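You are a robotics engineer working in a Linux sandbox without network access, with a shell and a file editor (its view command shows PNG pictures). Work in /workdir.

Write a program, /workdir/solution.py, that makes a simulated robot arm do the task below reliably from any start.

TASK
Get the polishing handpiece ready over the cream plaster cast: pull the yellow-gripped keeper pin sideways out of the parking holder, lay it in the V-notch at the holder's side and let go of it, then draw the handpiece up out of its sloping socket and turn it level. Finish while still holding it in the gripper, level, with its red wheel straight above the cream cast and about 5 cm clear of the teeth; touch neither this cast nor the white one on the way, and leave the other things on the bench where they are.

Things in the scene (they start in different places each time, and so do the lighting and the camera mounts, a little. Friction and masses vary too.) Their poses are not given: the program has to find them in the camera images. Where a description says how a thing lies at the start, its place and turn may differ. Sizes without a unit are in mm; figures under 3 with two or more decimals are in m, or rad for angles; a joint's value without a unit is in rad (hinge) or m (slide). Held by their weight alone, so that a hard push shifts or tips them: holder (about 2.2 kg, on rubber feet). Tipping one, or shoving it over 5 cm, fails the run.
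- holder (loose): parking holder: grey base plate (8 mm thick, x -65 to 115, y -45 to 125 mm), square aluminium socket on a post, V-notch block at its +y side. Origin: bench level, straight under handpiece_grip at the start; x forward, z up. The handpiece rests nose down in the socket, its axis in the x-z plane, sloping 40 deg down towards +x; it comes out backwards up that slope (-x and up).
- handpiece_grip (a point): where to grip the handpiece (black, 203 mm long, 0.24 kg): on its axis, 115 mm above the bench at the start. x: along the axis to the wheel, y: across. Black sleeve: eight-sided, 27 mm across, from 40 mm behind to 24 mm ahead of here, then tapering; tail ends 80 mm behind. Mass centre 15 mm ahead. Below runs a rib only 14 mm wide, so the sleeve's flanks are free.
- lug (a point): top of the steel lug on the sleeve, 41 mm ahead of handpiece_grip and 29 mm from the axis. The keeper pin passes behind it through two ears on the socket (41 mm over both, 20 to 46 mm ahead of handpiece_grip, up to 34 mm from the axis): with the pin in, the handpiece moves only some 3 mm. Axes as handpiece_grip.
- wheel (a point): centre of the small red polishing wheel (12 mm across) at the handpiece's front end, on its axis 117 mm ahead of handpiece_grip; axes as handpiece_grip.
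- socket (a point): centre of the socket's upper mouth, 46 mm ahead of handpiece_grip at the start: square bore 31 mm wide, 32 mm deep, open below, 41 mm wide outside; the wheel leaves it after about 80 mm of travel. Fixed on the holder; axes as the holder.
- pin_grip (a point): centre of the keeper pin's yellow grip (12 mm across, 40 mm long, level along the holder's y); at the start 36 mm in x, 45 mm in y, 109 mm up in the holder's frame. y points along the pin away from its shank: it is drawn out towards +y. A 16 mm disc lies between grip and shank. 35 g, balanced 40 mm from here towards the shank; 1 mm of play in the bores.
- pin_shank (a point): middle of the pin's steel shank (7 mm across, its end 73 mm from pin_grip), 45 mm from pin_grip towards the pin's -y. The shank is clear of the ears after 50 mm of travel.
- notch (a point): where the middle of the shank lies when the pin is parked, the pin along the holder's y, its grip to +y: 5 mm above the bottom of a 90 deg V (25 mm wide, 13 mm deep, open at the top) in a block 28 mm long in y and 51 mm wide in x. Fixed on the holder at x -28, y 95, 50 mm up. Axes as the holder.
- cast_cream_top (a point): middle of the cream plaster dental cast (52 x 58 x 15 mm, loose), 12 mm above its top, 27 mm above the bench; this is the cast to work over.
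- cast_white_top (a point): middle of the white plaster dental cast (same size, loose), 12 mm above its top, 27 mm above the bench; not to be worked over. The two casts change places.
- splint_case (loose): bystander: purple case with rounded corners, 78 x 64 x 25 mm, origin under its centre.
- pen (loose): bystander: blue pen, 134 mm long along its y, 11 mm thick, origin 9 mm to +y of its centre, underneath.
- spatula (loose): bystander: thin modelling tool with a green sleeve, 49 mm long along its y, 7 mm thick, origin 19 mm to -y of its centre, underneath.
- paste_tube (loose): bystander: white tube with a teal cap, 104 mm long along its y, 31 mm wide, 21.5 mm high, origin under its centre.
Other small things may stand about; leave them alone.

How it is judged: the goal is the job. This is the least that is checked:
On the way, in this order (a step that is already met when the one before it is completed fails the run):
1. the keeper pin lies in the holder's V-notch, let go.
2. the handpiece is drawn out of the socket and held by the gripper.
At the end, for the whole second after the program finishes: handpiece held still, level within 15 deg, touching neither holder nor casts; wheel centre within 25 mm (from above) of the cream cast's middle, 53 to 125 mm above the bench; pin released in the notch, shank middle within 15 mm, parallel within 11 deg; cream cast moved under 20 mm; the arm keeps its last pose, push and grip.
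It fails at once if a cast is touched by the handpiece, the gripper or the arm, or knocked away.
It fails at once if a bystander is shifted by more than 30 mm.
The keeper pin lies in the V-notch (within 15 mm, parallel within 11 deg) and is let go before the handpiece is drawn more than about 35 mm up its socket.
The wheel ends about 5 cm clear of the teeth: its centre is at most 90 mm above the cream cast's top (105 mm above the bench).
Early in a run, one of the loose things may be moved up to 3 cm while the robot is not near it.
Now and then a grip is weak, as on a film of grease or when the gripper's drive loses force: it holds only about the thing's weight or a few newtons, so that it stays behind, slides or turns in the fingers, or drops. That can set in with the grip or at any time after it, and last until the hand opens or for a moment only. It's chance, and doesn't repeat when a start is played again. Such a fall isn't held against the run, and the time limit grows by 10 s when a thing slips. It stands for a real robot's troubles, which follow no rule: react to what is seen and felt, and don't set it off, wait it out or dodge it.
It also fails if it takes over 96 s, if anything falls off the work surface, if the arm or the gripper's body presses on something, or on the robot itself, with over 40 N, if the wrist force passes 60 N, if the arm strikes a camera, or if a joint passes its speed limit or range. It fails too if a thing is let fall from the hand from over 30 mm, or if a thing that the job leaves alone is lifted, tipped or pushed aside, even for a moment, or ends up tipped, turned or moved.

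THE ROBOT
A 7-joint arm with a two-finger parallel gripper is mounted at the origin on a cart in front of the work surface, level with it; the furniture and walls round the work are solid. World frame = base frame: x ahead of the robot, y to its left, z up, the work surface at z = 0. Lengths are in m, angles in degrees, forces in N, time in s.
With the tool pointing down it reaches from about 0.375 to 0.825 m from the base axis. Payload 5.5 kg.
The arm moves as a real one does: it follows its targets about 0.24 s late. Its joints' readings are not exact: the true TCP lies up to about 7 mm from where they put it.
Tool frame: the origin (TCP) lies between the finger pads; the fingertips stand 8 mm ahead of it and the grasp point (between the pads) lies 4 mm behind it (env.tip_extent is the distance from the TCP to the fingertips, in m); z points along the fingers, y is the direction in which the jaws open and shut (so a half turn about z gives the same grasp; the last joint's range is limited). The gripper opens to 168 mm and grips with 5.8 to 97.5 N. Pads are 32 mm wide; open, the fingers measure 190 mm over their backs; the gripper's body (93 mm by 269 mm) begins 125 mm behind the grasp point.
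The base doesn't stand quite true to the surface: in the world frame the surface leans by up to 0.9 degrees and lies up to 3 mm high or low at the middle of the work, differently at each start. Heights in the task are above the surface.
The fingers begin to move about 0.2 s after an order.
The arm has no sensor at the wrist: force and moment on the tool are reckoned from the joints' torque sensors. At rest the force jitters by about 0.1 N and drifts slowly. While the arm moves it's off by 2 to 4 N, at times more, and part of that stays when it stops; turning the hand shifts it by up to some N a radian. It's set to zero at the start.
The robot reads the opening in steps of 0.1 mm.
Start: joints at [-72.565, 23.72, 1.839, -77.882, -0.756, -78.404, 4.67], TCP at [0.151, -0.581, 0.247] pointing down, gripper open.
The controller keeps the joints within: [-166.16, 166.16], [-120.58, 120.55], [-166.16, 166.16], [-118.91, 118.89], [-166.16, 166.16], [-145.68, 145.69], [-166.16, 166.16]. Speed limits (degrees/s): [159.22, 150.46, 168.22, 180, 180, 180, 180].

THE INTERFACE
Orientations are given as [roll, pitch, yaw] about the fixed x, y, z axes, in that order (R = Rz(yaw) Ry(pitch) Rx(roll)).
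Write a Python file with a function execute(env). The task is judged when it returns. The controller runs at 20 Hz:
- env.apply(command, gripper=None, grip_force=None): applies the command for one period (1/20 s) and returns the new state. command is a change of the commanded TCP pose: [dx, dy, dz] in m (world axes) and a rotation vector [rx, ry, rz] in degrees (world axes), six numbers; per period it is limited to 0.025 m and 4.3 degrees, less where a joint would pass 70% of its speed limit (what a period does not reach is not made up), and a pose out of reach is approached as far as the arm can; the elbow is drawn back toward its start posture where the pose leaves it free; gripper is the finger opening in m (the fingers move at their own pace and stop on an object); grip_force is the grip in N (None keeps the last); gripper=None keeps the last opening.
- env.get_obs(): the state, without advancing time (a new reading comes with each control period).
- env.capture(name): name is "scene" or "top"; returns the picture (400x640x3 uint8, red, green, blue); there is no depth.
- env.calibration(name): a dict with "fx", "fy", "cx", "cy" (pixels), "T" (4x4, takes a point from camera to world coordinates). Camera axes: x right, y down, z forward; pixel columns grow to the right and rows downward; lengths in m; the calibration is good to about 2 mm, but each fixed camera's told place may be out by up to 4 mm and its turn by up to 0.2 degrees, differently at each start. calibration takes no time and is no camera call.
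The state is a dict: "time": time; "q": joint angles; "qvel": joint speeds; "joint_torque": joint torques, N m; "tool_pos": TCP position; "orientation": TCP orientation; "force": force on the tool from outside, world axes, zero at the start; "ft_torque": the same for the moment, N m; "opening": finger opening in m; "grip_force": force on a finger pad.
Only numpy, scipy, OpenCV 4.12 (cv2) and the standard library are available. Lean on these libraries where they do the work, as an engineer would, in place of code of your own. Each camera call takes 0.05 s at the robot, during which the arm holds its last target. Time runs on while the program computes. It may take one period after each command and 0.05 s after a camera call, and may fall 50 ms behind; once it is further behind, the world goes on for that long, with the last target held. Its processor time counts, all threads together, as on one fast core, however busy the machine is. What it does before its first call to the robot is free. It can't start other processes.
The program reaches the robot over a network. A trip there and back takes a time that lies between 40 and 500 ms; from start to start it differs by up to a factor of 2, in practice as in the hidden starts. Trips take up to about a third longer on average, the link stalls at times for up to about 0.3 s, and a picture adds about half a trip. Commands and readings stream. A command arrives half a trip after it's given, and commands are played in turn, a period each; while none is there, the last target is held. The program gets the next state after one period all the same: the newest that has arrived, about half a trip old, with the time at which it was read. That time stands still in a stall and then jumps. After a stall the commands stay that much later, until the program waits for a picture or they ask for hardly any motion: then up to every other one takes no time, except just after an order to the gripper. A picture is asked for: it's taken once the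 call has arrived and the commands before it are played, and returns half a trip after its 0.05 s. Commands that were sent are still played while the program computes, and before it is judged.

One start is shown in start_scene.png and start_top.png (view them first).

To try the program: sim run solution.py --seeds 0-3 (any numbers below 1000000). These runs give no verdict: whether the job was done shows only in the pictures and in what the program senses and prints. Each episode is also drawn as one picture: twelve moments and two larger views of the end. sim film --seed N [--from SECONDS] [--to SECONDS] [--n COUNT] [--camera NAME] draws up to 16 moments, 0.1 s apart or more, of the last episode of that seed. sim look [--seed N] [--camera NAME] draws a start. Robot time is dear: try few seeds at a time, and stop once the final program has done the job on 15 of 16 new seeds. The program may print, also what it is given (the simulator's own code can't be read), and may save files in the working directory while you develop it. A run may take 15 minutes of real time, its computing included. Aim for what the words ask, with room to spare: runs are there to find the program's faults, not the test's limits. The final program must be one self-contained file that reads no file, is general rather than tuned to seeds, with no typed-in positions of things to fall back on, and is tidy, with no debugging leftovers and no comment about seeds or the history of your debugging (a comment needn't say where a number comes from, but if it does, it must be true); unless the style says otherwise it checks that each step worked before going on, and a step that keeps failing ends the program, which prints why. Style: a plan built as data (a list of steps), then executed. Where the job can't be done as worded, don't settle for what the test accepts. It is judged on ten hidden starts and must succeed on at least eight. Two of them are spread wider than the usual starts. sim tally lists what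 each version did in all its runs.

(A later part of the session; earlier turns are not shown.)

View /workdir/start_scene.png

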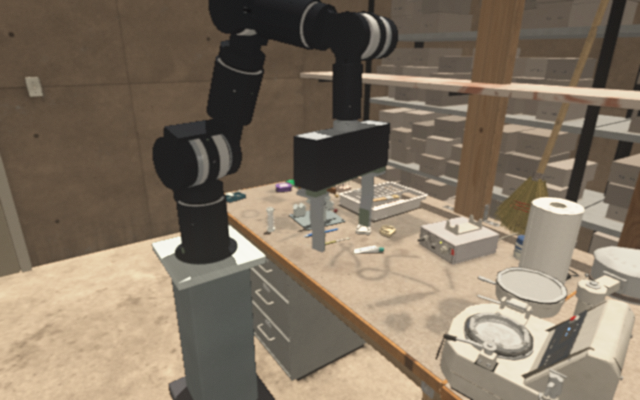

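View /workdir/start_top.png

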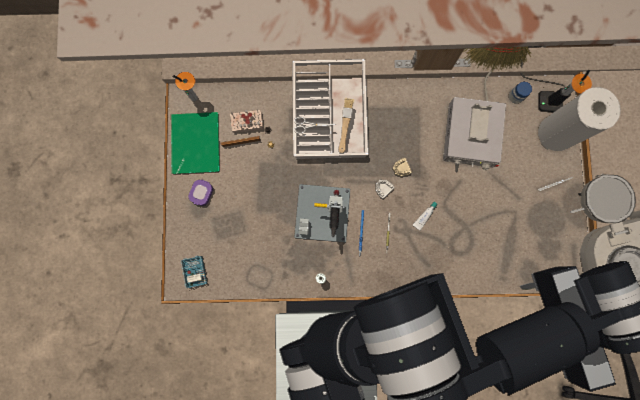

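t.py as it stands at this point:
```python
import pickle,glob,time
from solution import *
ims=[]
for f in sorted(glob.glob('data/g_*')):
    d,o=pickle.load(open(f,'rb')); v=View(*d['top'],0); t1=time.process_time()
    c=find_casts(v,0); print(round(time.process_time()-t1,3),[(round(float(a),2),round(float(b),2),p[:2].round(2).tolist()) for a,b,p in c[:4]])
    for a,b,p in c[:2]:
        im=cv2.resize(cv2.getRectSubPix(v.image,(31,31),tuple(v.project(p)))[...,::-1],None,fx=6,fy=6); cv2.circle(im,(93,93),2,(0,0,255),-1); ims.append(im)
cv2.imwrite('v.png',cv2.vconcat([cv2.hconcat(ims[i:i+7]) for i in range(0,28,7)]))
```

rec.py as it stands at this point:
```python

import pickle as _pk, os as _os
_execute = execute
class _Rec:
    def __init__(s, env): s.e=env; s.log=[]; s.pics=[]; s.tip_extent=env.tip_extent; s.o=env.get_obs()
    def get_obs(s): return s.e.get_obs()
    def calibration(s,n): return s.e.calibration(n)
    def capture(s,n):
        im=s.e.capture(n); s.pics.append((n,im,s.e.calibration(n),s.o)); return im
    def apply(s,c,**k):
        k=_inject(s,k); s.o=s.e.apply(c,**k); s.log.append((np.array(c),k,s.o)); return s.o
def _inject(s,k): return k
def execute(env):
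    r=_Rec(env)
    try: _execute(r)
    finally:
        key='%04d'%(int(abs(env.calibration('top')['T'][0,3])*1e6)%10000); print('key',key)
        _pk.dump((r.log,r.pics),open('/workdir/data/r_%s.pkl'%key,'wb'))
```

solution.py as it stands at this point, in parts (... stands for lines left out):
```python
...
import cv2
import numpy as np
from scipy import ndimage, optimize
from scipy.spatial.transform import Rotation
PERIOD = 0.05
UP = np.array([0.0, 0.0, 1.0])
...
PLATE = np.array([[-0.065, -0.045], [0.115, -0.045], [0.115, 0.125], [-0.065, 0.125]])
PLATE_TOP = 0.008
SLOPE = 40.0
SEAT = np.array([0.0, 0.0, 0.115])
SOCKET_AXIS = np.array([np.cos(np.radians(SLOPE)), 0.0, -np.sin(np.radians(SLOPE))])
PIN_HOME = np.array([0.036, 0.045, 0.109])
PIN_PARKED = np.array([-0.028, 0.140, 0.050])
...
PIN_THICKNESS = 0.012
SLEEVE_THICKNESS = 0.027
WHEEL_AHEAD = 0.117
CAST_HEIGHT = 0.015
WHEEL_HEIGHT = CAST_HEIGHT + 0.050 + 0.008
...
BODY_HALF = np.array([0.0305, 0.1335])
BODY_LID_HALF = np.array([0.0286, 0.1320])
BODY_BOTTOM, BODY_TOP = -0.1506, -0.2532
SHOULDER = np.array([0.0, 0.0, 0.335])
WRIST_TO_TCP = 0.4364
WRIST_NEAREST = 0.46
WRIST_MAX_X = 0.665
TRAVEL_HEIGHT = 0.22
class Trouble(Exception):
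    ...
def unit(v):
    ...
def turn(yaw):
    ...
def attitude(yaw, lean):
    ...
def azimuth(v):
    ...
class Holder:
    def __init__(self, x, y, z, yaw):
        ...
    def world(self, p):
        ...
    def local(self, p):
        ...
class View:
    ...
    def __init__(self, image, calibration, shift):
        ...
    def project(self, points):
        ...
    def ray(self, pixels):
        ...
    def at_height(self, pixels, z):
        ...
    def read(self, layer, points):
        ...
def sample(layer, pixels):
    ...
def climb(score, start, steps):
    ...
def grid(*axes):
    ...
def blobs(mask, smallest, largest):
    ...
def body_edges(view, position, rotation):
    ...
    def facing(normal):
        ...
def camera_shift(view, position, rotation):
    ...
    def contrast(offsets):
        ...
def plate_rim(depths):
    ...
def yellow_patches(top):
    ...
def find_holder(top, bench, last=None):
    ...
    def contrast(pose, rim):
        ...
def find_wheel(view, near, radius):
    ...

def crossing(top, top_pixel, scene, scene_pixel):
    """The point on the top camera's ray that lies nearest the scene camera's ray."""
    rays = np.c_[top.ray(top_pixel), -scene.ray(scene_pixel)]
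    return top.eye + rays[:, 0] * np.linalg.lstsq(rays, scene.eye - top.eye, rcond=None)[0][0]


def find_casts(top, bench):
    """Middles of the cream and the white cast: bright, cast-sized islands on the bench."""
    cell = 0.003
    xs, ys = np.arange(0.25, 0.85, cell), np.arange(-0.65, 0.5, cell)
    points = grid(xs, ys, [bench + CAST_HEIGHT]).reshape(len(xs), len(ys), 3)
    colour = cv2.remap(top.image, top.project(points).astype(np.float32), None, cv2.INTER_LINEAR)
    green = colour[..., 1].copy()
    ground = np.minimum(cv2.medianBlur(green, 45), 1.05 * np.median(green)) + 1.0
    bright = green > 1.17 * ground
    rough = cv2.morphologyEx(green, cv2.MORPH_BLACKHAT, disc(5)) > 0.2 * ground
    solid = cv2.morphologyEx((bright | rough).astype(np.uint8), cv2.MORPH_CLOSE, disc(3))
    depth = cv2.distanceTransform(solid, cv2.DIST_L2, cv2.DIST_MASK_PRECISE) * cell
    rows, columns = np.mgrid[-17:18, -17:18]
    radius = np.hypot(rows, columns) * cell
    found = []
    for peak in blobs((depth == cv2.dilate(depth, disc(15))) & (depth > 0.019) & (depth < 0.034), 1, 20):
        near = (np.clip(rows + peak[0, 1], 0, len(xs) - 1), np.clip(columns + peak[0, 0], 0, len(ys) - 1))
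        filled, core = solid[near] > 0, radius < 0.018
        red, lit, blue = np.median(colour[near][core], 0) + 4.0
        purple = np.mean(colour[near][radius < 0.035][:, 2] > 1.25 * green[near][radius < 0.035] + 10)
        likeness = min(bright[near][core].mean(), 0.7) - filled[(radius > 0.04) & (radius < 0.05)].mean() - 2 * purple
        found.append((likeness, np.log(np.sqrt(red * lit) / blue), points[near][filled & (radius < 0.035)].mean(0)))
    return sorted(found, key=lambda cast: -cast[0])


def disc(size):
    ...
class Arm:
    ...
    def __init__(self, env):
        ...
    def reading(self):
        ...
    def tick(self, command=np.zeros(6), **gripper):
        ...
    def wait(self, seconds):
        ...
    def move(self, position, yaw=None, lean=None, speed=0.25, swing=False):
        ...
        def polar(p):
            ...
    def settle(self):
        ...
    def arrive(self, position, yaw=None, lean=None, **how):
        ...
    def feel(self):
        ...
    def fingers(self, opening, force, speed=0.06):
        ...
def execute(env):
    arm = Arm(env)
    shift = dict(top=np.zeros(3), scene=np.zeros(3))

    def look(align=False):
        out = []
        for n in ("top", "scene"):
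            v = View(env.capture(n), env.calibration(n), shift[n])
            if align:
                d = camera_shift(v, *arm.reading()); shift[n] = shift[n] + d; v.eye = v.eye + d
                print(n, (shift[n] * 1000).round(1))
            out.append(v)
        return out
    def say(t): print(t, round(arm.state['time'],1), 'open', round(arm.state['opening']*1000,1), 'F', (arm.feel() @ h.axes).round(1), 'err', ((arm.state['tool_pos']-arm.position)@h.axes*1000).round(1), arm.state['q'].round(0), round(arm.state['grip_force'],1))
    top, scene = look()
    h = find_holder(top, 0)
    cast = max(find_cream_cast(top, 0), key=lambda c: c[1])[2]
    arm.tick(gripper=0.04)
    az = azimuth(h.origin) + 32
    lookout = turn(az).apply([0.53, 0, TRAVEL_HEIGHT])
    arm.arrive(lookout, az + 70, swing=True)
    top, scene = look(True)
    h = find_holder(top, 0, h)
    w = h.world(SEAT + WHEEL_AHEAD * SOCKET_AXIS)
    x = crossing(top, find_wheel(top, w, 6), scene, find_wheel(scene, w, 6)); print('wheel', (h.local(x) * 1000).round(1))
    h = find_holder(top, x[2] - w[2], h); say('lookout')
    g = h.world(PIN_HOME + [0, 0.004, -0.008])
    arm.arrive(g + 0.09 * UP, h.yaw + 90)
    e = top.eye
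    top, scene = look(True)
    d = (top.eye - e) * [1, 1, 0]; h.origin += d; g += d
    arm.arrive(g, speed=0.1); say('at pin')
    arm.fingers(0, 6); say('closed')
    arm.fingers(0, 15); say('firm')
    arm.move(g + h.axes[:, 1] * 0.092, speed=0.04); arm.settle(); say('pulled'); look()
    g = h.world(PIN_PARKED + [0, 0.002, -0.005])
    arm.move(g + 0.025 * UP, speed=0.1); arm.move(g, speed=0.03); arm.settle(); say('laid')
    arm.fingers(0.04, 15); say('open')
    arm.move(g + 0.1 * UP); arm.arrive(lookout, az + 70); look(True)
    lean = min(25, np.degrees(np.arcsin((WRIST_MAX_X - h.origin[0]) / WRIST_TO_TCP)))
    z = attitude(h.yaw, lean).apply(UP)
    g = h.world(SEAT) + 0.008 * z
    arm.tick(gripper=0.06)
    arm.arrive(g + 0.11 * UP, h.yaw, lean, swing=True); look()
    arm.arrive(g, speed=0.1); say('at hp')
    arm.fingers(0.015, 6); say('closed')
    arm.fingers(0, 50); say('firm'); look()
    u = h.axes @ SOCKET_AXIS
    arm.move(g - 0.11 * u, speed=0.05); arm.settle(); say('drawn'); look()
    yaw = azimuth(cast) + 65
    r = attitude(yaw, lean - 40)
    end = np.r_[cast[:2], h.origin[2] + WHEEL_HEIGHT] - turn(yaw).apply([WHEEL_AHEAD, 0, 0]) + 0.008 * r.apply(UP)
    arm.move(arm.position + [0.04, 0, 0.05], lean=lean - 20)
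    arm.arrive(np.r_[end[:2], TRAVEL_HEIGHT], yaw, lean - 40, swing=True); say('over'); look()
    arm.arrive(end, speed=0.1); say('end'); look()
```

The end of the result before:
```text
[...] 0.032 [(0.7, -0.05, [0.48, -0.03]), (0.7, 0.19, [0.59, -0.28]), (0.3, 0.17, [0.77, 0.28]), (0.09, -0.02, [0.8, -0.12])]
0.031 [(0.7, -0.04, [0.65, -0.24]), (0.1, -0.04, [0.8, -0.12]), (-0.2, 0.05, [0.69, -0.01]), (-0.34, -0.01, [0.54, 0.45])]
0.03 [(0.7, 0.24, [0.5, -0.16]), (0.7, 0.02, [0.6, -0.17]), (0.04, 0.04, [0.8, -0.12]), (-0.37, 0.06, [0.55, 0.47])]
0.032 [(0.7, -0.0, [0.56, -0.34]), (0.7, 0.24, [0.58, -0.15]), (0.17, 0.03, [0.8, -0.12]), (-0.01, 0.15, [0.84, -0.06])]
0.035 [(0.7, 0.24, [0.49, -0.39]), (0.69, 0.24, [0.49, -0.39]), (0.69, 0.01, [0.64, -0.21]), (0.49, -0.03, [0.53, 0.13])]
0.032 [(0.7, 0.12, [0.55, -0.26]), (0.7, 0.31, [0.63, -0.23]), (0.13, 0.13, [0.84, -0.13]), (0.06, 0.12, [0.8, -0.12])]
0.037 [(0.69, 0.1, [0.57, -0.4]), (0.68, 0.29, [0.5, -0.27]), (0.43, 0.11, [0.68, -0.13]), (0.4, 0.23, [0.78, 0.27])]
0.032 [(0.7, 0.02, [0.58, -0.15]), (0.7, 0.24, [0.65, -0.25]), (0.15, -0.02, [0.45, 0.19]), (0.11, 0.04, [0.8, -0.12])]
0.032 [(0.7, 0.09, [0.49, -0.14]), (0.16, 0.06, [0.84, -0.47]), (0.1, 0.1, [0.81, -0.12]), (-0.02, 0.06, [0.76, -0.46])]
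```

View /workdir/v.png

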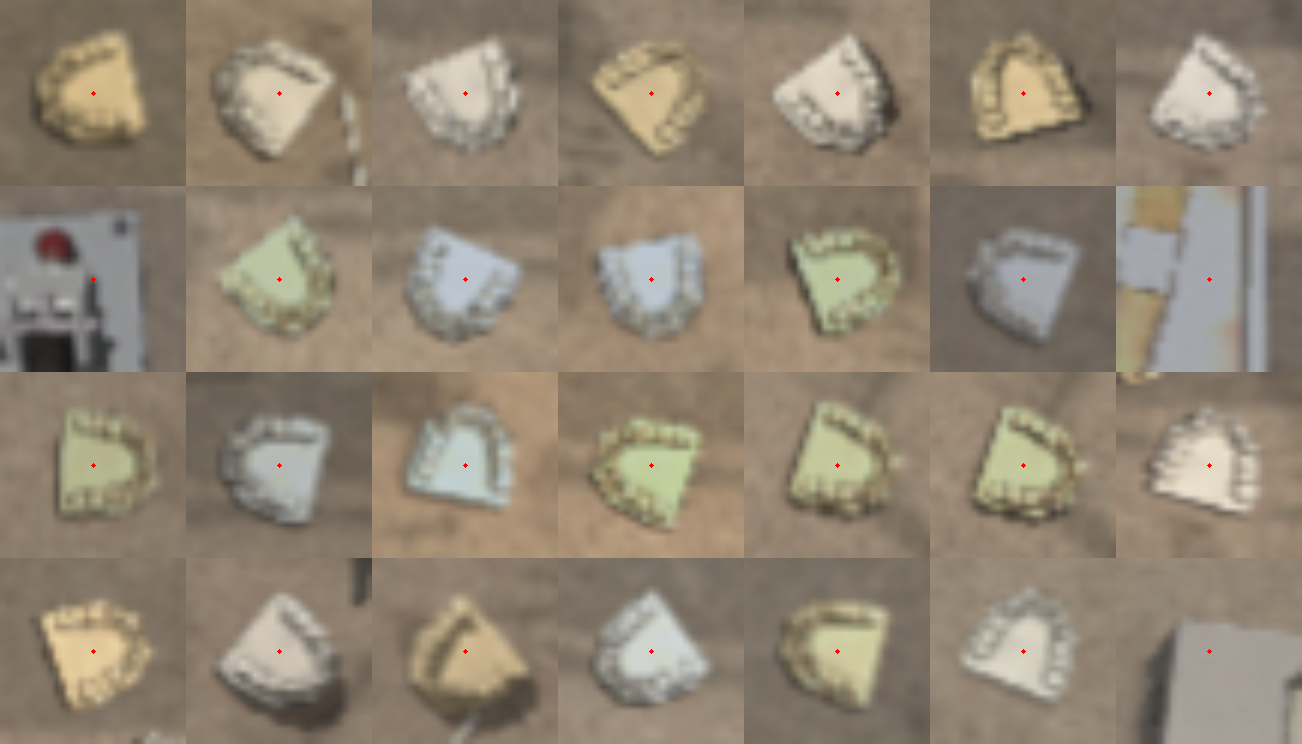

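```bash
cd /workdir; python3 - <<'E'
s=open('solution.py').read()
a=s.index('def find_casts'); b=s.index('def disc(')
s=s[:a]+'''def find_casts(top, holder):
    """Middles of the cream and the white cast: bright, cast-sized islands on the bench."""
    cell = 0.003
    xs, ys = np.arange(0.3, 0.82, cell), np.arange(-0.65, 0.5, cell)
    points = grid(xs, ys, [holder.origin[2] + CAST_HEIGHT]).reshape(len(xs), len(ys), 3)
    colour = cv2.remap(top.image, top.project(points).astype(np.float32), None, cv2.INTER_LINEAR)
    red, green, blue = cv2.split(colour)
    ground = np.minimum(cv2.medianBlur(green, 45), 1.05 * np.median(green)) + 1.0
    bright = green > 1.15 * ground
    solid = bright | (cv2.morphologyEx(green, cv2.MORPH_BLACKHAT, disc(5)) > 0.2 * ground)
    radius = np.hypot(*np.mgrid[-17:18, -17:18]) * cell

    def share(mask, inner, outer):
        ring = ((radius >= inner) & (radius < outer)).astype(np.float32)
        return cv2.filter2D(mask.astype(np.float32), -1, ring / ring.sum())

    likeness = (share(bright, 0, 0.015) + share(solid, 0.015, 0.027)) / 2 - share(solid, 0.038, 0.05)
    likeness -= share(blue > 1.25 * green + 10, 0, 0.035)
    on_holder = holder.local(points)[..., :2]
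    likeness[np.all((on_holder > PLATE[0]) & (on_holder < PLATE[2]), -1)] = 0
    found = []
    for _ in range(4):
        peak = np.unravel_index(np.argmax(likeness), likeness.shape)
        distance = np.linalg.norm(points - points[peak], axis=-1)
        r, g, b = np.median(colour[distance < 0.015], 0) + 4.0
        found.append((likeness[peak], np.log(np.sqrt(r * g) / b), points[solid & (distance < 0.034)].mean(0)))
        likeness[distance < 0.045] = 0
    return found


'''+s[b:]
s=s.replace("max(find_cream_cast(top, 0), key","max(find_casts(top, h)[:2], key")
open('solution.py','w').write(s)
E
sed -i 's/find_casts(v,0)/find_casts(v,find_holder(v,0))/' t.py; python3 t.py; cat solution.py rec.py > dev.py; sim run dev.py --seeds 0-1
```

```text
0.115 [(0.94, 0.36, [0.65, -0.21]), (0.83, 0.17, [0.48, -0.22]), (0.66, 0.1, [0.53, -0.32]), (0.51, 0.12, [0.66, -0.56])]
0.124 [(0.91, 0.11, [0.57, -0.08]), (0.88, 0.3, [0.58, -0.37]), (0.67, 0.05, [0.49, -0.38]), (0.54, 0.08, [0.68, -0.45])]
0.08 [(0.97, 0.32, [0.62, -0.25]), (0.88, 0.12, [0.53, -0.22]), (0.67, 0.05, [0.52, -0.39]), (0.66, 0.14, [0.69, -0.13])]
0.091 [(0.94, 0.08, [0.56, -0.26]), (0.8, 0.27, [0.5, -0.1]), (0.67, 0.03, [0.47, -0.37]), (0.57, 0.07, [0.68, 0.06])]
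0.084 [(0.82, -0.07, [0.56, -0.16]), (0.79, 0.16, [0.55, -0.06]), (0.64, -0.05, [0.49, -0.4]), (0.52, -0.01, [0.67, -0.12])]
0.101 [(0.9, 0.19, [0.59, -0.28]), (0.83, -0.05, [0.48, -0.03]), (0.68, -0.02, [0.49, -0.4]), (0.53, -0.01, [0.68, -0.12])]
0.113 [(0.95, -0.04, [0.65, -0.24]), (0.77, 0.14, [0.51, -0.22]), (0.66, -0.04, [0.49, -0.35]), (0.56, -0.04, [0.69, -0.13])]
0.094 [(0.92, 0.01, [0.6, -0.17]), (0.83, 0.24, [0.5, -0.16]), (0.64, 0.01, [0.5, -0.34]), (0.52, 0.07, [0.69, -0.12])]
0.1 [(0.86, -0.01, [0.56, -0.34]), (0.86, 0.23, [0.58, -0.15]), (0.65, -0.02, [0.45, -0.41]), (0.53, -0.04, [0.68, 0.06])]
0.103 [(0.92, 0.0, [0.64, -0.21]), (0.86, 0.24, [0.49, -0.39]), (0.68, 0.01, [0.57, -0.34]), (0.56, 0.17, [0.78, 0.28])]
0.11 [(0.97, 0.31, [0.63, -0.23]), (0.93, 0.12, [0.55, -0.26]), (0.67, 0.08, [0.5, -0.38]), (0.52, 0.1, [0.66, -0.56])]
0.102 [(0.87, 0.1, [0.57, -0.4]), (0.8, 0.29, [0.5, -0.28]), (0.7, 0.02, [0.46, -0.39]), (0.65, 0.13, [0.69, -0.14])]
0.116 [(0.95, 0.24, [0.65, -0.25]), (0.89, 0.02, [0.58, -0.15]), (0.67, 0.02, [0.5, -0.37]), (0.63, 0.03, [0.78, -0.53])]
0.11 [(0.89, 0.09, [0.49, -0.14]), (0.83, 0.28, [0.54, -0.3]), (0.66, 0.03, [0.46, -0.34]), (0.62, 0.06, [0.67, -0.57])]
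seed 0: ran (63.01 s, 0.05 s of it while the program computed)
  peaks (forces smoothed over 0.04 s; joint_speed as a share of its limit): {'wrist_N': 9.46, 'joint_speed': 0.49}
  printed:
    top [-4.9  5.6  1.9]
    scene [-7.2  3.2 -0.2]
    wheel [92.9 -1.2 45.7]
    lookout 8.0 open 40.1 F [  3.5 -14.4  -0.8] err [ 0.1 -0.3  0.5] [ 49.  15.   8. -94.  -2. -71. -63.] 0.0
    top [-0.9  4.5  2.2]
    scene [-5.8  2.5  0.9]
    at pin 15.4 open 40.1 F [ -3.1 -15.1  -0.4] err [-0.1 -0.   0.5] [  32.   20.   -7. -105.    3.  -55.  -49.] 0.0
    closed 17.3 open 11.8 F [ -5.5 -15.1  -1.3] err [-0.1 -0.4  0.4] [  32.   20.   -7. -105.    3.  -55.  -49.] 6.0
    firm 18.7 open 11.7 F [ -7.5 -15.1  -0.8] err [ 0.1 -0.3  0.5] [  32.   20.   -6. -105.    3.  -55.  -49.] 15.0
    pulled 21.9 open 11.7 F [ -3.2 -13.9  -1.1] err [ 0.1 -0.3  0.6] [ 36.  26.  -3. -96.   1. -58. -41.] 15.0
    laid 25.6 open 11.7 F [ -4.  -14.3   0.9] err [-0.1 -0.3  0.6] [  42.   26.   -4. -105.    2.  -49.  -36.] 15.0
    open 27.2 open 40.1 F [ -3.  -15.4  -0.6] err [ 0.2 -0.1  0.5] [  43.   26.   -4. -105.    3.  -49.  -36.] 0.0
    top [-5.1  5.4  2.5]
    scene [-7.5  3.1 -0.2]
    at hp 41.0 open 60.0 F [-6.9 -3.1  2.8] err [-0.  -0.3  0.2] [ 12.  30.   2. -92.  12. -80.  26.] 0.0
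    closed 43.0 open 27.3 F [-6.8 -4.8  2.4] err [ 0.1 -0.3  0.5] [ 11.  30.   3. -92.  11. -80.  27.] 6.0
    firm 44.7 open 27.2 F [-7.4 -3.8  2.3] err [ 0.1 -0.2  0.5] [ 11.  30.   3. -92.  11. -80.  27.] 50.0
    drawn 49.1 open 27.2 F [-5.9 -3.8  0.5] err [-0.4 -0.7  0.5] [ 17.  18.   1. -99.  14. -84.  31.] 50.0
    over 56.4 open 27.2 F [-7.  -9.3 -4.6] err [ 0.1 -0.3  0.5] [-51.  27.   4. -76.  13. -75. -83.] 50.0
    end 60.3 open 27.2 F [-6.  -9.9 -5. ] err [ 0.2 -0.1  0.4] [-52.  35.   6. -86.  14. -57. -87.] 50.0
    key 2322
seed 1: ran (57.3 s)
  peaks (forces smoothed over 0.04 s; joint_speed as a share of its limit): {'wrist_N': 6.42, 'joint_speed': 0.48}
  printed:
    top [1.5 2.7 1. ]
    scene [-4.3  2.4  4. ]
    wheel [93.8 -0.4 41.5]
    lookout 7.7 open 40.1 F [-4.4  9.8  1.3] err [ 0.  -0.3  0.5] [ 47.  15.   8. -94.  -2. -71. -63.] 0.0
    top [4.7 2.  1.4]
    scene [-5.   2.7  3.5]
    at pin 13.5 open 40.1 F [-3.2 10.4  1. ] err [-0.  -0.5  0.6] [ 28.  27.  -2. -95.   1. -58. -80.] 0.0
    closed 15.4 open 11.8 F [-4.  10.9  1.6] err [-0.2 -0.2  0.3] [ 28.  27.  -2. -95.   1. -58. -80.] 6.0
    firm 16.8 open 11.7 F [-4.5 10.5  1.2] err [-0.1 -0.4  0.2] [ 28.  27.  -2. -95.   1. -58. -80.] 15.0
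    pulled 20.1 open 11.7 F [-3.9  8.4 -1. ] err [-0.1  0.4  0.5] [ 36.  28.  -1. -92.   0. -59. -71.] 15.0
    laid 23.3 open 11.7 F [-7.6 11.6  5.6] err [-0.6 -0.4  0.5] [  40.   27.   -4. -105.    2.  -49.  -70.] 15.0
    open 25.0 open 40.1 F [-3.1 11.2  0.9] err [ 0.2 -0.2  0.5] [  41.   27.   -4. -104.    3.  -48.  -70.] 0.0
    top [1.5 2.6 1.5]
    scene [-4.1  2.4  4.1]
    at hp 38.0 open 60.0 F [ 5.   7.4 -2.4] err [-0.1 -0.1 -0.3] [ 17.  40.   5. -75.  -1. -87.   6.] 0.0
    closed 40.0 open 27.3 F [ 4.2  7.7 -4.1] err [-0.  0. -0.] [ 17.  40.   5. -76.  -1. -87.   7.] 6.0
    firm 41.7 open 27.3 F [ 5.   7.8 -1.4] err [ 0. -0.  0.] [ 17.  40.   6. -76.  -1. -87.   7.] 12.3
    drawn 45.5 open 27.1 F [ 6.8  6.4 -4.1] err [-0.1 -0.  -0.1] [ 19.  27.   2. -86.   1. -88.   6.] 50.0
    over 51.3 open 27.1 F [0.5 7.8 0.5] err [-0.  0.  0.] [-39.  27.   5. -77.  16. -74. -85.] 50.0
    end 55.0 open 27.1 F [ 0.4  9.3 -1.6] err [-0.   0.1 -0.3] [-40.  35.   7. -87.  16. -57. -90.] 50.0
    key 4234
seed 0 drawn, picture: /workdir/pics/film_18_0.png
seed 1 drawn, picture: /workdir/pics/film_18_1.png
2 run
```

View /workdir/pics/film_18_0.png

```bash
cd /workdir; cat > show.py <<'E'
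import pickle,sys
from solution import *
log,pics=pickle.load(open('data/r_%s.pkl'%sys.argv[1],'rb'))
sel=[pics[int(i)] for i in sys.argv[2].split(',')] if len(sys.argv)>2 else pics
ims=[]
for i,(n,im,c,o) in enumerate(sel):
    v=View(im,c,0); uv=np.round(v.project(o['tool_pos']-[0,0,.03])); w=120 if n=='top' else 80
    x=cv2.resize(cv2.getRectSubPix(im,(w,w),tuple(uv+.5))[...,::-1],(480,480),interpolation=cv2.INTER_CUBIC)
    cv2.putText(x,'%d %s %.1f'%(i,n,o['time']),(5,20),0,.7,(0,255,255),2); ims.append(x)
while len(ims)%4: ims.append(x*0)
cv2.imwrite('v.png',cv2.vconcat([cv2.hconcat(ims[i:i+4]) for i in range(0,len(ims),4)]))
E
python3 show.py 4234 2,3,4,5,6,7,8,9,12,13,14,15,16,17,18,19
```

View /workdir/v.png

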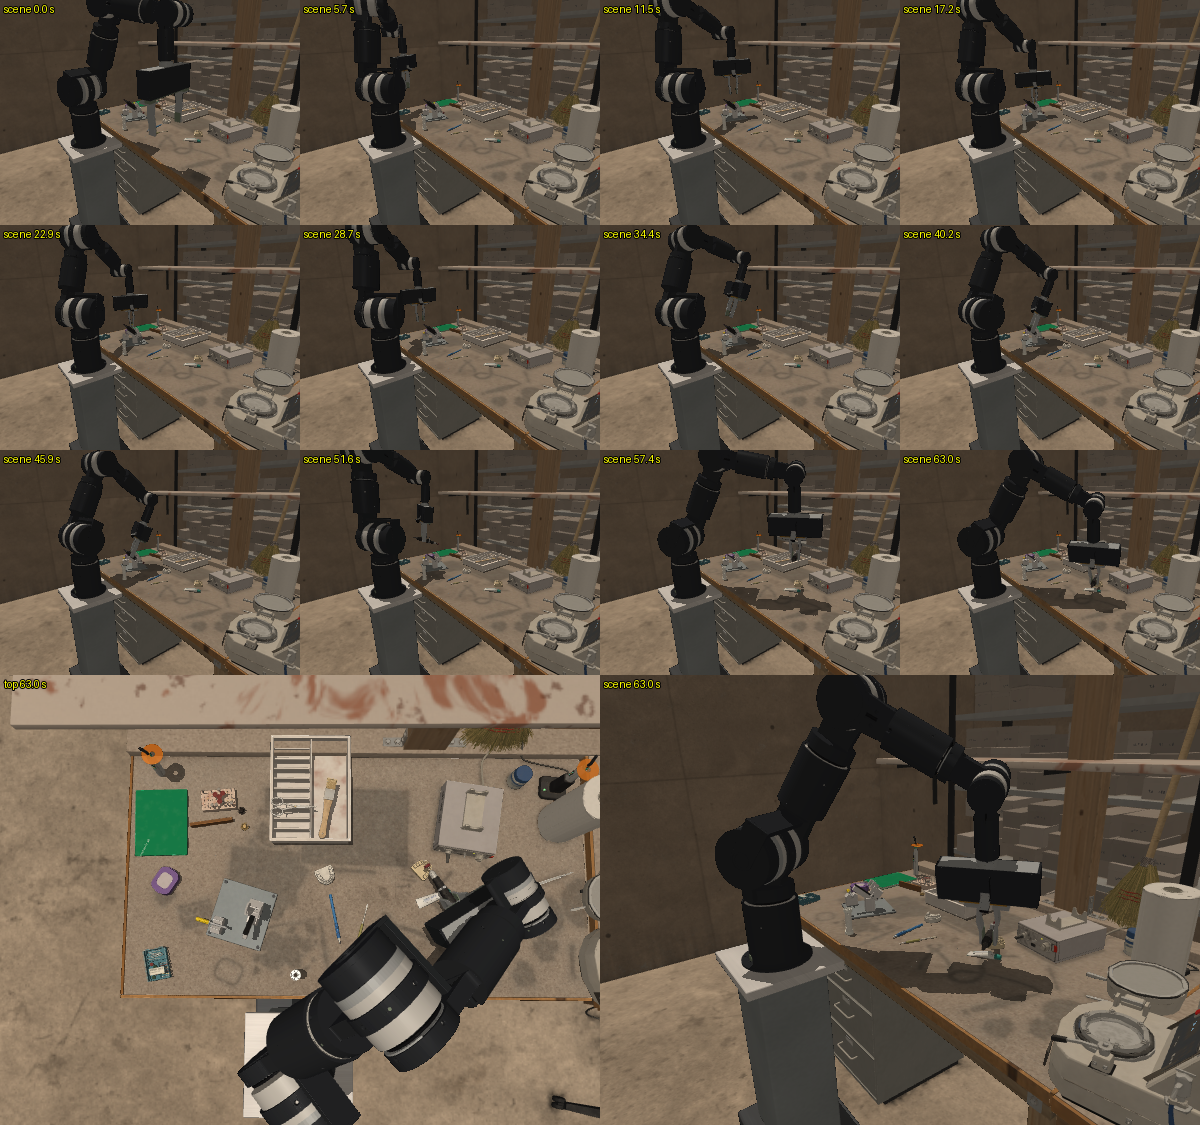

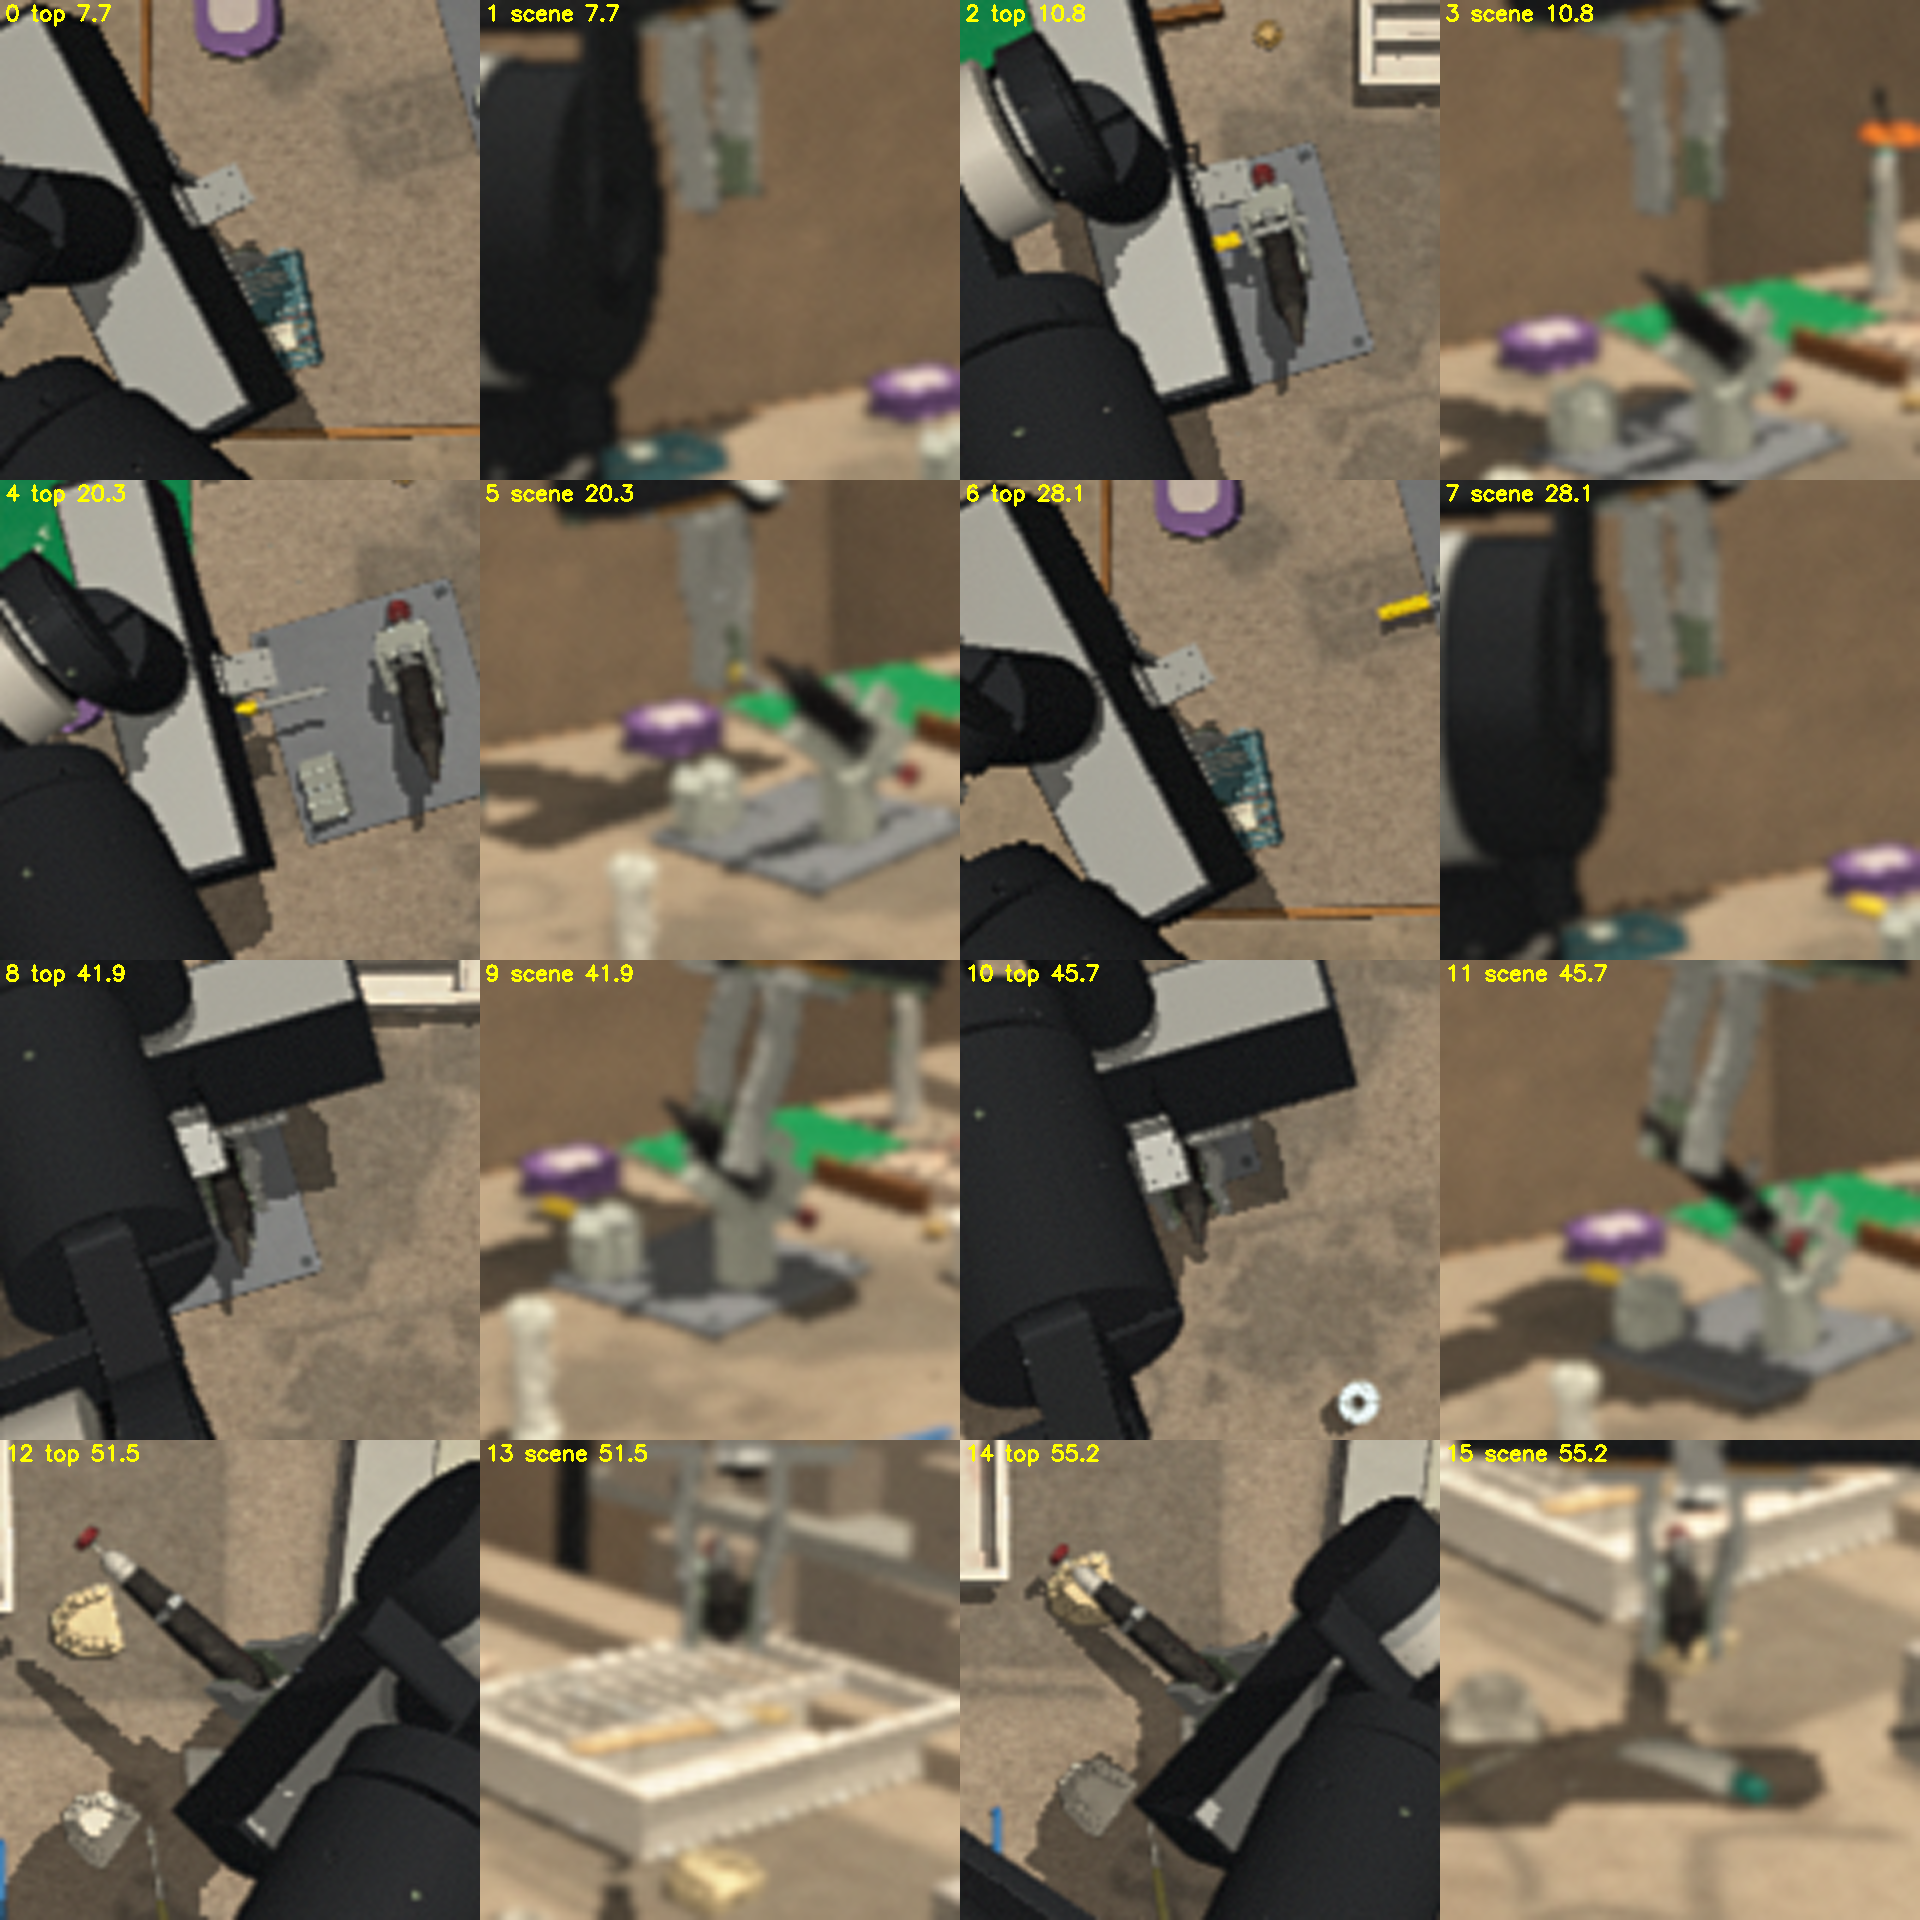

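```bash
cd /workdir; cp solution.py proto.py; python3 - <<'E'
s=open('proto.py').read()
a=s.index("    arm.arrive(g, speed=0.1); say('at pin')")
s=s[:a]+'''    w = h.world(SEAT + WHEEL_AHEAD * SOCKET_AXIS)
    t0.eye = top.eye
    x = crossing(t0, find_wheel(t0, w, 6), scene, find_wheel(scene, w, 6)); print('wheel', (h.local(x) * 1000).round(1)); h.origin[2] += x[2]-w[2]; print('bench',h.origin[2])
    g = h.world(PIN_HOME + [0.004, 0.004, -0.008])
    arm.arrive(g, speed=0.1); say('at pin')
    arm.fingers(0, 6); say('closed')
    for i in range(3):
        arm.move(arm.position - h.axes[:,0]*.0015); arm.settle(); say('nudge')
    arm.fingers(0.04, 6)
    arm.move(g+.08*UP); arm.tick(gripper=0.01)
    arm.move(h.world([.06,.095,.15])); arm.arrive(h.world([.06,.095,.008+.008+.006])); f0=arm.feel()
    for i in range(14):
        arm.move(arm.position-.001*UP); arm.settle(); f=arm.feel()-f0
        print('tip above plate',round((h.local(arm.position)[2]-.016)*1000,1),round((h.local(arm.state['tool_pos'])[2]-.016)*1000,1),f.round(1))
        if f[2]>10: break
    arm.move(arm.position+.02*UP)
'''
s=s.replace("say('lookout')","t0=top")
open('e2.py','w').write(s)
E
sim run e2.py --seeds 2-4; python3 - <<'E'
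import pickle
log,_=pickle.load(open('/workdir/data/r_4234.pkl','rb'))
print([(round(o['time'],2),round(o['opening']*1e3,1),round(o['grip_force'],1),k) if k else (round(o['time'],2),round(o['opening']*1e3,1),round(o['grip_force'],1)) for c,k,o in log if 39.9<o['time']<44.5])
E
```

```text
seed 2: ran (42.34 s)
  peaks (forces smoothed over 0.04 s; joint_speed as a share of its limit): {'wrist_N': 20.51, 'joint_speed': 0.22}
  printed:
    top [-4.2  5.   1.5]
    scene [0.2 0.  1.5]
    wheel [92.9 -1.1 43.3]
    top [-0.4  4.7  2.3]
    scene [-0.3  0.4  2. ]
    wheel [93.3 -0.5 40. ]
    bench 0.0038014661817958595
    at pin 14.9 open 40.1 F [-2.3  2.  -0.4] err [-0.1 -0.4 -0.1] [ 23.  29.  -2. -92.   1. -60. -55.] 0.0
    closed 16.9 open 14.2 F [-14.3   0.5   1.6] err [-1.8 -0.1 -0.4] [ 23.  29.  -2. -92.   1. -60. -55.] 5.9
    nudge 19.1 open 13.0 F [-7.8  2.6 -0.1] err [-1.5 -0.4  0.1] [ 23.  28.  -1. -92.   1. -60. -55.] 6.0
    nudge 20.1 open 13.0 F [-7.7  3.8 -0.6] err [-0.1 -0.5  0.3] [ 23.  28.  -1. -92.   1. -59. -55.] 6.0
    nudge 21.6 open 12.2 F [-5.1  1.5 -0.7] err [ 0.2 -0.1  0.5] [ 23.  28.  -1. -93.   1. -59. -55.] 5.9
    tip above plate 5.0 5.5 [-0.4 -0.5 -0.1]
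    tip above plate 4.0 4.5 [ 0.2 -0.6 -0. ]
    tip above plate 3.0 3.5 [-0.2 -0.9 -0. ]
    tip above plate 2.0 2.5 [-0.1 -1.  -0.2]
    tip above plate 1.0 1.5 [-0.4 -1.  -0.3]
    tip above plate -0.0 0.5 [-0.3 -1.   0. ]
    tip above plate -1.0 -0.5 [-0.6 -1.2 -0.3]
    tip above plate -2.0 -1.5 [-1.1 -1.1 -0.2]
    tip above plate -3.0 -2.3 [-0.7 -0.9  3.3]
    tip above plate -4.0 -2.6 [-4.4 -1.3 20.3]
seed 3: ran (39.51 s, 0.05 s of it while the program computed)
  peaks (forces smoothed over 0.04 s; joint_speed as a share of its limit): {'wrist_N': 19.79, 'joint_speed': 0.22}
  printed:
    top [-0.1  9.3  3.2]
    scene [-1.7  1.6  9. ]
    wheel [91.7 -1.2 45.2]
    top [1.7 9.4 3.6]
    scene [-0.6  0.7  7.5]
    wheel [93.3 -0.2 36.5]
    bench 0.00208727659825389
    at pin 13.8 open 40.1 F [-2.6 -2.  -1.5] err [-0.2  0.1  0.4] [ 25.  29.  -2. -92.   1. -59. -70.] 0.0
    closed 15.7 open 13.5 F [-13.7  -2.4   0.5] err [-1.7 -0.2 -0.8] [ 24.  29.  -1. -92.   1. -59. -70.] 6.0
    nudge 18.2 open 13.1 F [-9.5 -2.  -1.2] err [-0.8 -0.7 -0.2] [ 24.  28.  -1. -92.   1. -59. -70.] 6.0
    nudge 19.1 open 12.9 F [-7.7 -0.8 -1.2] err [ 0.1 -0.9  0.1] [ 24.  28.  -1. -93.   1. -59. -70.] 5.9
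    nudge 20.4 open 11.9 F [-4.7 -2.5 -1.4] err [0.2 0.2 0.5] [ 25.  28.  -1. -93.   1. -59. -70.] 5.9
    tip above plate 5.0 5.6 [-0.1 -0.2  0.1]
    tip above plate 4.0 4.6 [ 0.1 -0.6  0.2]
    tip above plate 3.0 3.6 [-0.2 -1.3  0.2]
    tip above plate 2.0 2.5 [-0.2 -1.1  0.1]
    tip above plate 1.0 1.5 [ 0.1 -1.4  0.2]
    tip above plate -0.0 0.5 [-0.  -1.3  0.1]
    tip above plate -1.0 -0.5 [-0.4 -1.5  0.2]
    tip above plate -2.0 -1.5 [-0.4 -1.1 -0.1]
    tip above plate -3.0 -2.4 [-0.2 -0.7  1.5]
    tip above plate -4.0 -2.6 [-3.3 -1.9 19.2]
seed 4: ran (39.93 s)
  peaks (forces smoothed over 0.04 s; joint_speed as a share of its limit): {'wrist_N': 11.81, 'joint_speed': 0.22}
  printed:
    top [3.9 6.9 2.3]
    scene [ 1.7 -0.3  5.1]
    wheel [93.1 -0.8 44.1]
    top [8.3 5.6 3.1]
    scene [0.7 0.5 5.2]
    wheel [93.9 -0.3 38.8]
    bench 0.003407206942025537
    at pin 14.3 open 40.1 F [7.4 5.9 0.6] err [-0.3  0.2  0.3] [ 16.  28.  -2. -92.   1. -59. -62.] 0.0
    closed 16.2 open 13.1 F [0.9 5.3 2. ] err [-1.2 -0.3 -0.9] [ 15.  28.  -2. -92.   1. -59. -62.] 5.9
    nudge 17.5 open 12.9 F [2.2 6.3 0.3] err [ 0.1 -0.7  0.4] [ 15.  28.  -2. -92.   1. -59. -62.] 6.0
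    nudge 19.2 open 12.1 F [5.3 4.3 0.1] err [ 0.1 -0.2  0.5] [ 15.  28.  -1. -93.   1. -59. -62.] 5.9
    nudge 20.4 open 11.8 F [ 7.4  5.4 -0.1] err [ 0.2 -0.1  0.5] [ 16.  28.  -1. -93.   1. -59. -62.] 6.0
    tip above plate 5.0 5.5 [0.3 0.4 0.4]
    tip above plate 4.0 4.7 [0.1 0.8 0.5]
    tip above plate 3.0 3.5 [-0.   0.2  0.4]
    tip above plate 2.0 2.6 [-0.3  0.  -0.3]
    tip above plate 1.0 1.5 [ 0.   0.8 -1.2]
    tip above plate -0.0 0.5 [-0.5  0.4 -1.2]
    tip above plate -1.0 -0.5 [-1.   0.1 -0.8]
    tip above plate -2.0 -1.5 [-0.8 -0.1 -0.7]
    tip above plate -3.0 -2.5 [-1.  -0.3 -0.6]
    tip above plate -4.0 -2.7 [-2.1  0.  10.8]
seed 2 drawn, picture: /workdir/pics/film_21_2.png
seed 3 drawn, picture: /workdir/pics/film_21_3.png
seed 4 drawn, picture: /workdir/pics/film_21_4.png
3 run
[(39.92, 27.3, 6.0), (39.98, 27.3, 6.0), (40.02, 27.3, 6.0), (40.08, 27.3, 6.0), (40.12, 27.3, 6.0), (40.17, 27.3, 6.0), (40.23, 27.3, 6.0), (40.27, 27.3, 6.0, {'gripper': np.float64(0.0246024), 'grip_force': 50}), (40.33, 27.3, 6.0, {'gripper': np.float64(0.0218688), 'grip_force': 50}), (40.38, 27.3, 6.0, {'gripper': np.float64(0.019135199999999998), 'grip_force': 50}), (40.42, 27.3, 6.0, {'gripper': np.float64(0.0164016), 'grip_force': 50}), (40.48, 27.2, 50.0, {'gripper': np.float64(0.013668), 'grip_force': 50}), (40.52, 27.2, 50.0, {'gripper': np.float64(0.010934399999999997), 'grip_force': 50}), (40.57, 27.2, 50.0, {'gripper': np.float64(0.008200799999999998), 'grip_force': 50}), (40.61, 27.2, 50.0, {'gripper': np.float64(0.0054671999999999984), 'grip_force': 50}), (40.67, 27.2, 50.0, {'gripper': np.float64(0.0027335999999999992), 'grip_force': 50}), (40.73, 27.2, 50.0, {'gripper': np.float64(0.0), 'grip_force': 50}), (40.77, 27.2, 50.0), (40.83, 27.2, 50.0), (40.87, 27.3, 18.5), (40.92, 27.3, 12.9), (40.98, 27.3, 12.3), (41.02, 27.3, 12.3), (41.08, 27.3, 12.3), (41.12, 27.3, 12.3), (41.17, 27.3, 12.3), (41.23, 27.3, 12.3), (41.27, 27.3, 12.3), (41.32, 27.3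, 12.3), (41.37, 27.3, 12.3), (41.42, 27.3, 12.3), (41.47, 27.3, 12.3), (41.52, 27.3, 12.3), (41.58, 27.3, 12.3), (41.62, 27.3, 12.3), (41.67, 27.3, 12.3), (41.73, 27.3, 12.3), (41.77, 27.3, 12.3), (41.82, 27.3, 12.3), (41.87, 27.3, 12.3), (41.92, 27.3, 12.3), (42.67, 27.3, 12.3), (42.73, 27.3, 12.3), (42.77, 27.3, 12.3), (42.83, 27.3, 12.3), (42.87, 27.3, 12.3), (42.92, 27.3, 12.3), (42.98, 27.3, 12.3), (43.02, 27.3, 12.3), (43.07, 27.3, 12.3), (43.12, 27.3, 12.3), (43.17, 27.3, 12.3), (43.23, 27.3, 12.3), (43.27, 27.3, 12.3), (43.33, 27.3, 12.3), (43.37, 27.3, 12.3), (43.42, 27.3, 12.3), (43.47, 27.3, 12.3), (43.52, 27.3, 12.3), (43.57, 27.3, 12.3), (43.62, 27.3, 12.3), (43.67, 27.3, 12.3), (43.72, 27.3, 12.3), (43.77, 27.3, 12.3), (43.82, 27.3, 12.3), (43.87, 27.1, 49.8), (43.92, 27.1, 50.0), (43.97, 27.1, 50.0), (44.02, 27.1, 50.0), (44.07, 27.1, 50.0), (44.12, 27.1, 50.0), (44.17, 27.1, 50.0), (44.23, 27.1, 50.0), (44.27, 27.1, 50.0), (44.33, 27.1, 50.0), (44.37, 27.1, 50.0), (44.42, 27.1, 50.0), (44.48, 27.1, 50.0)]
```

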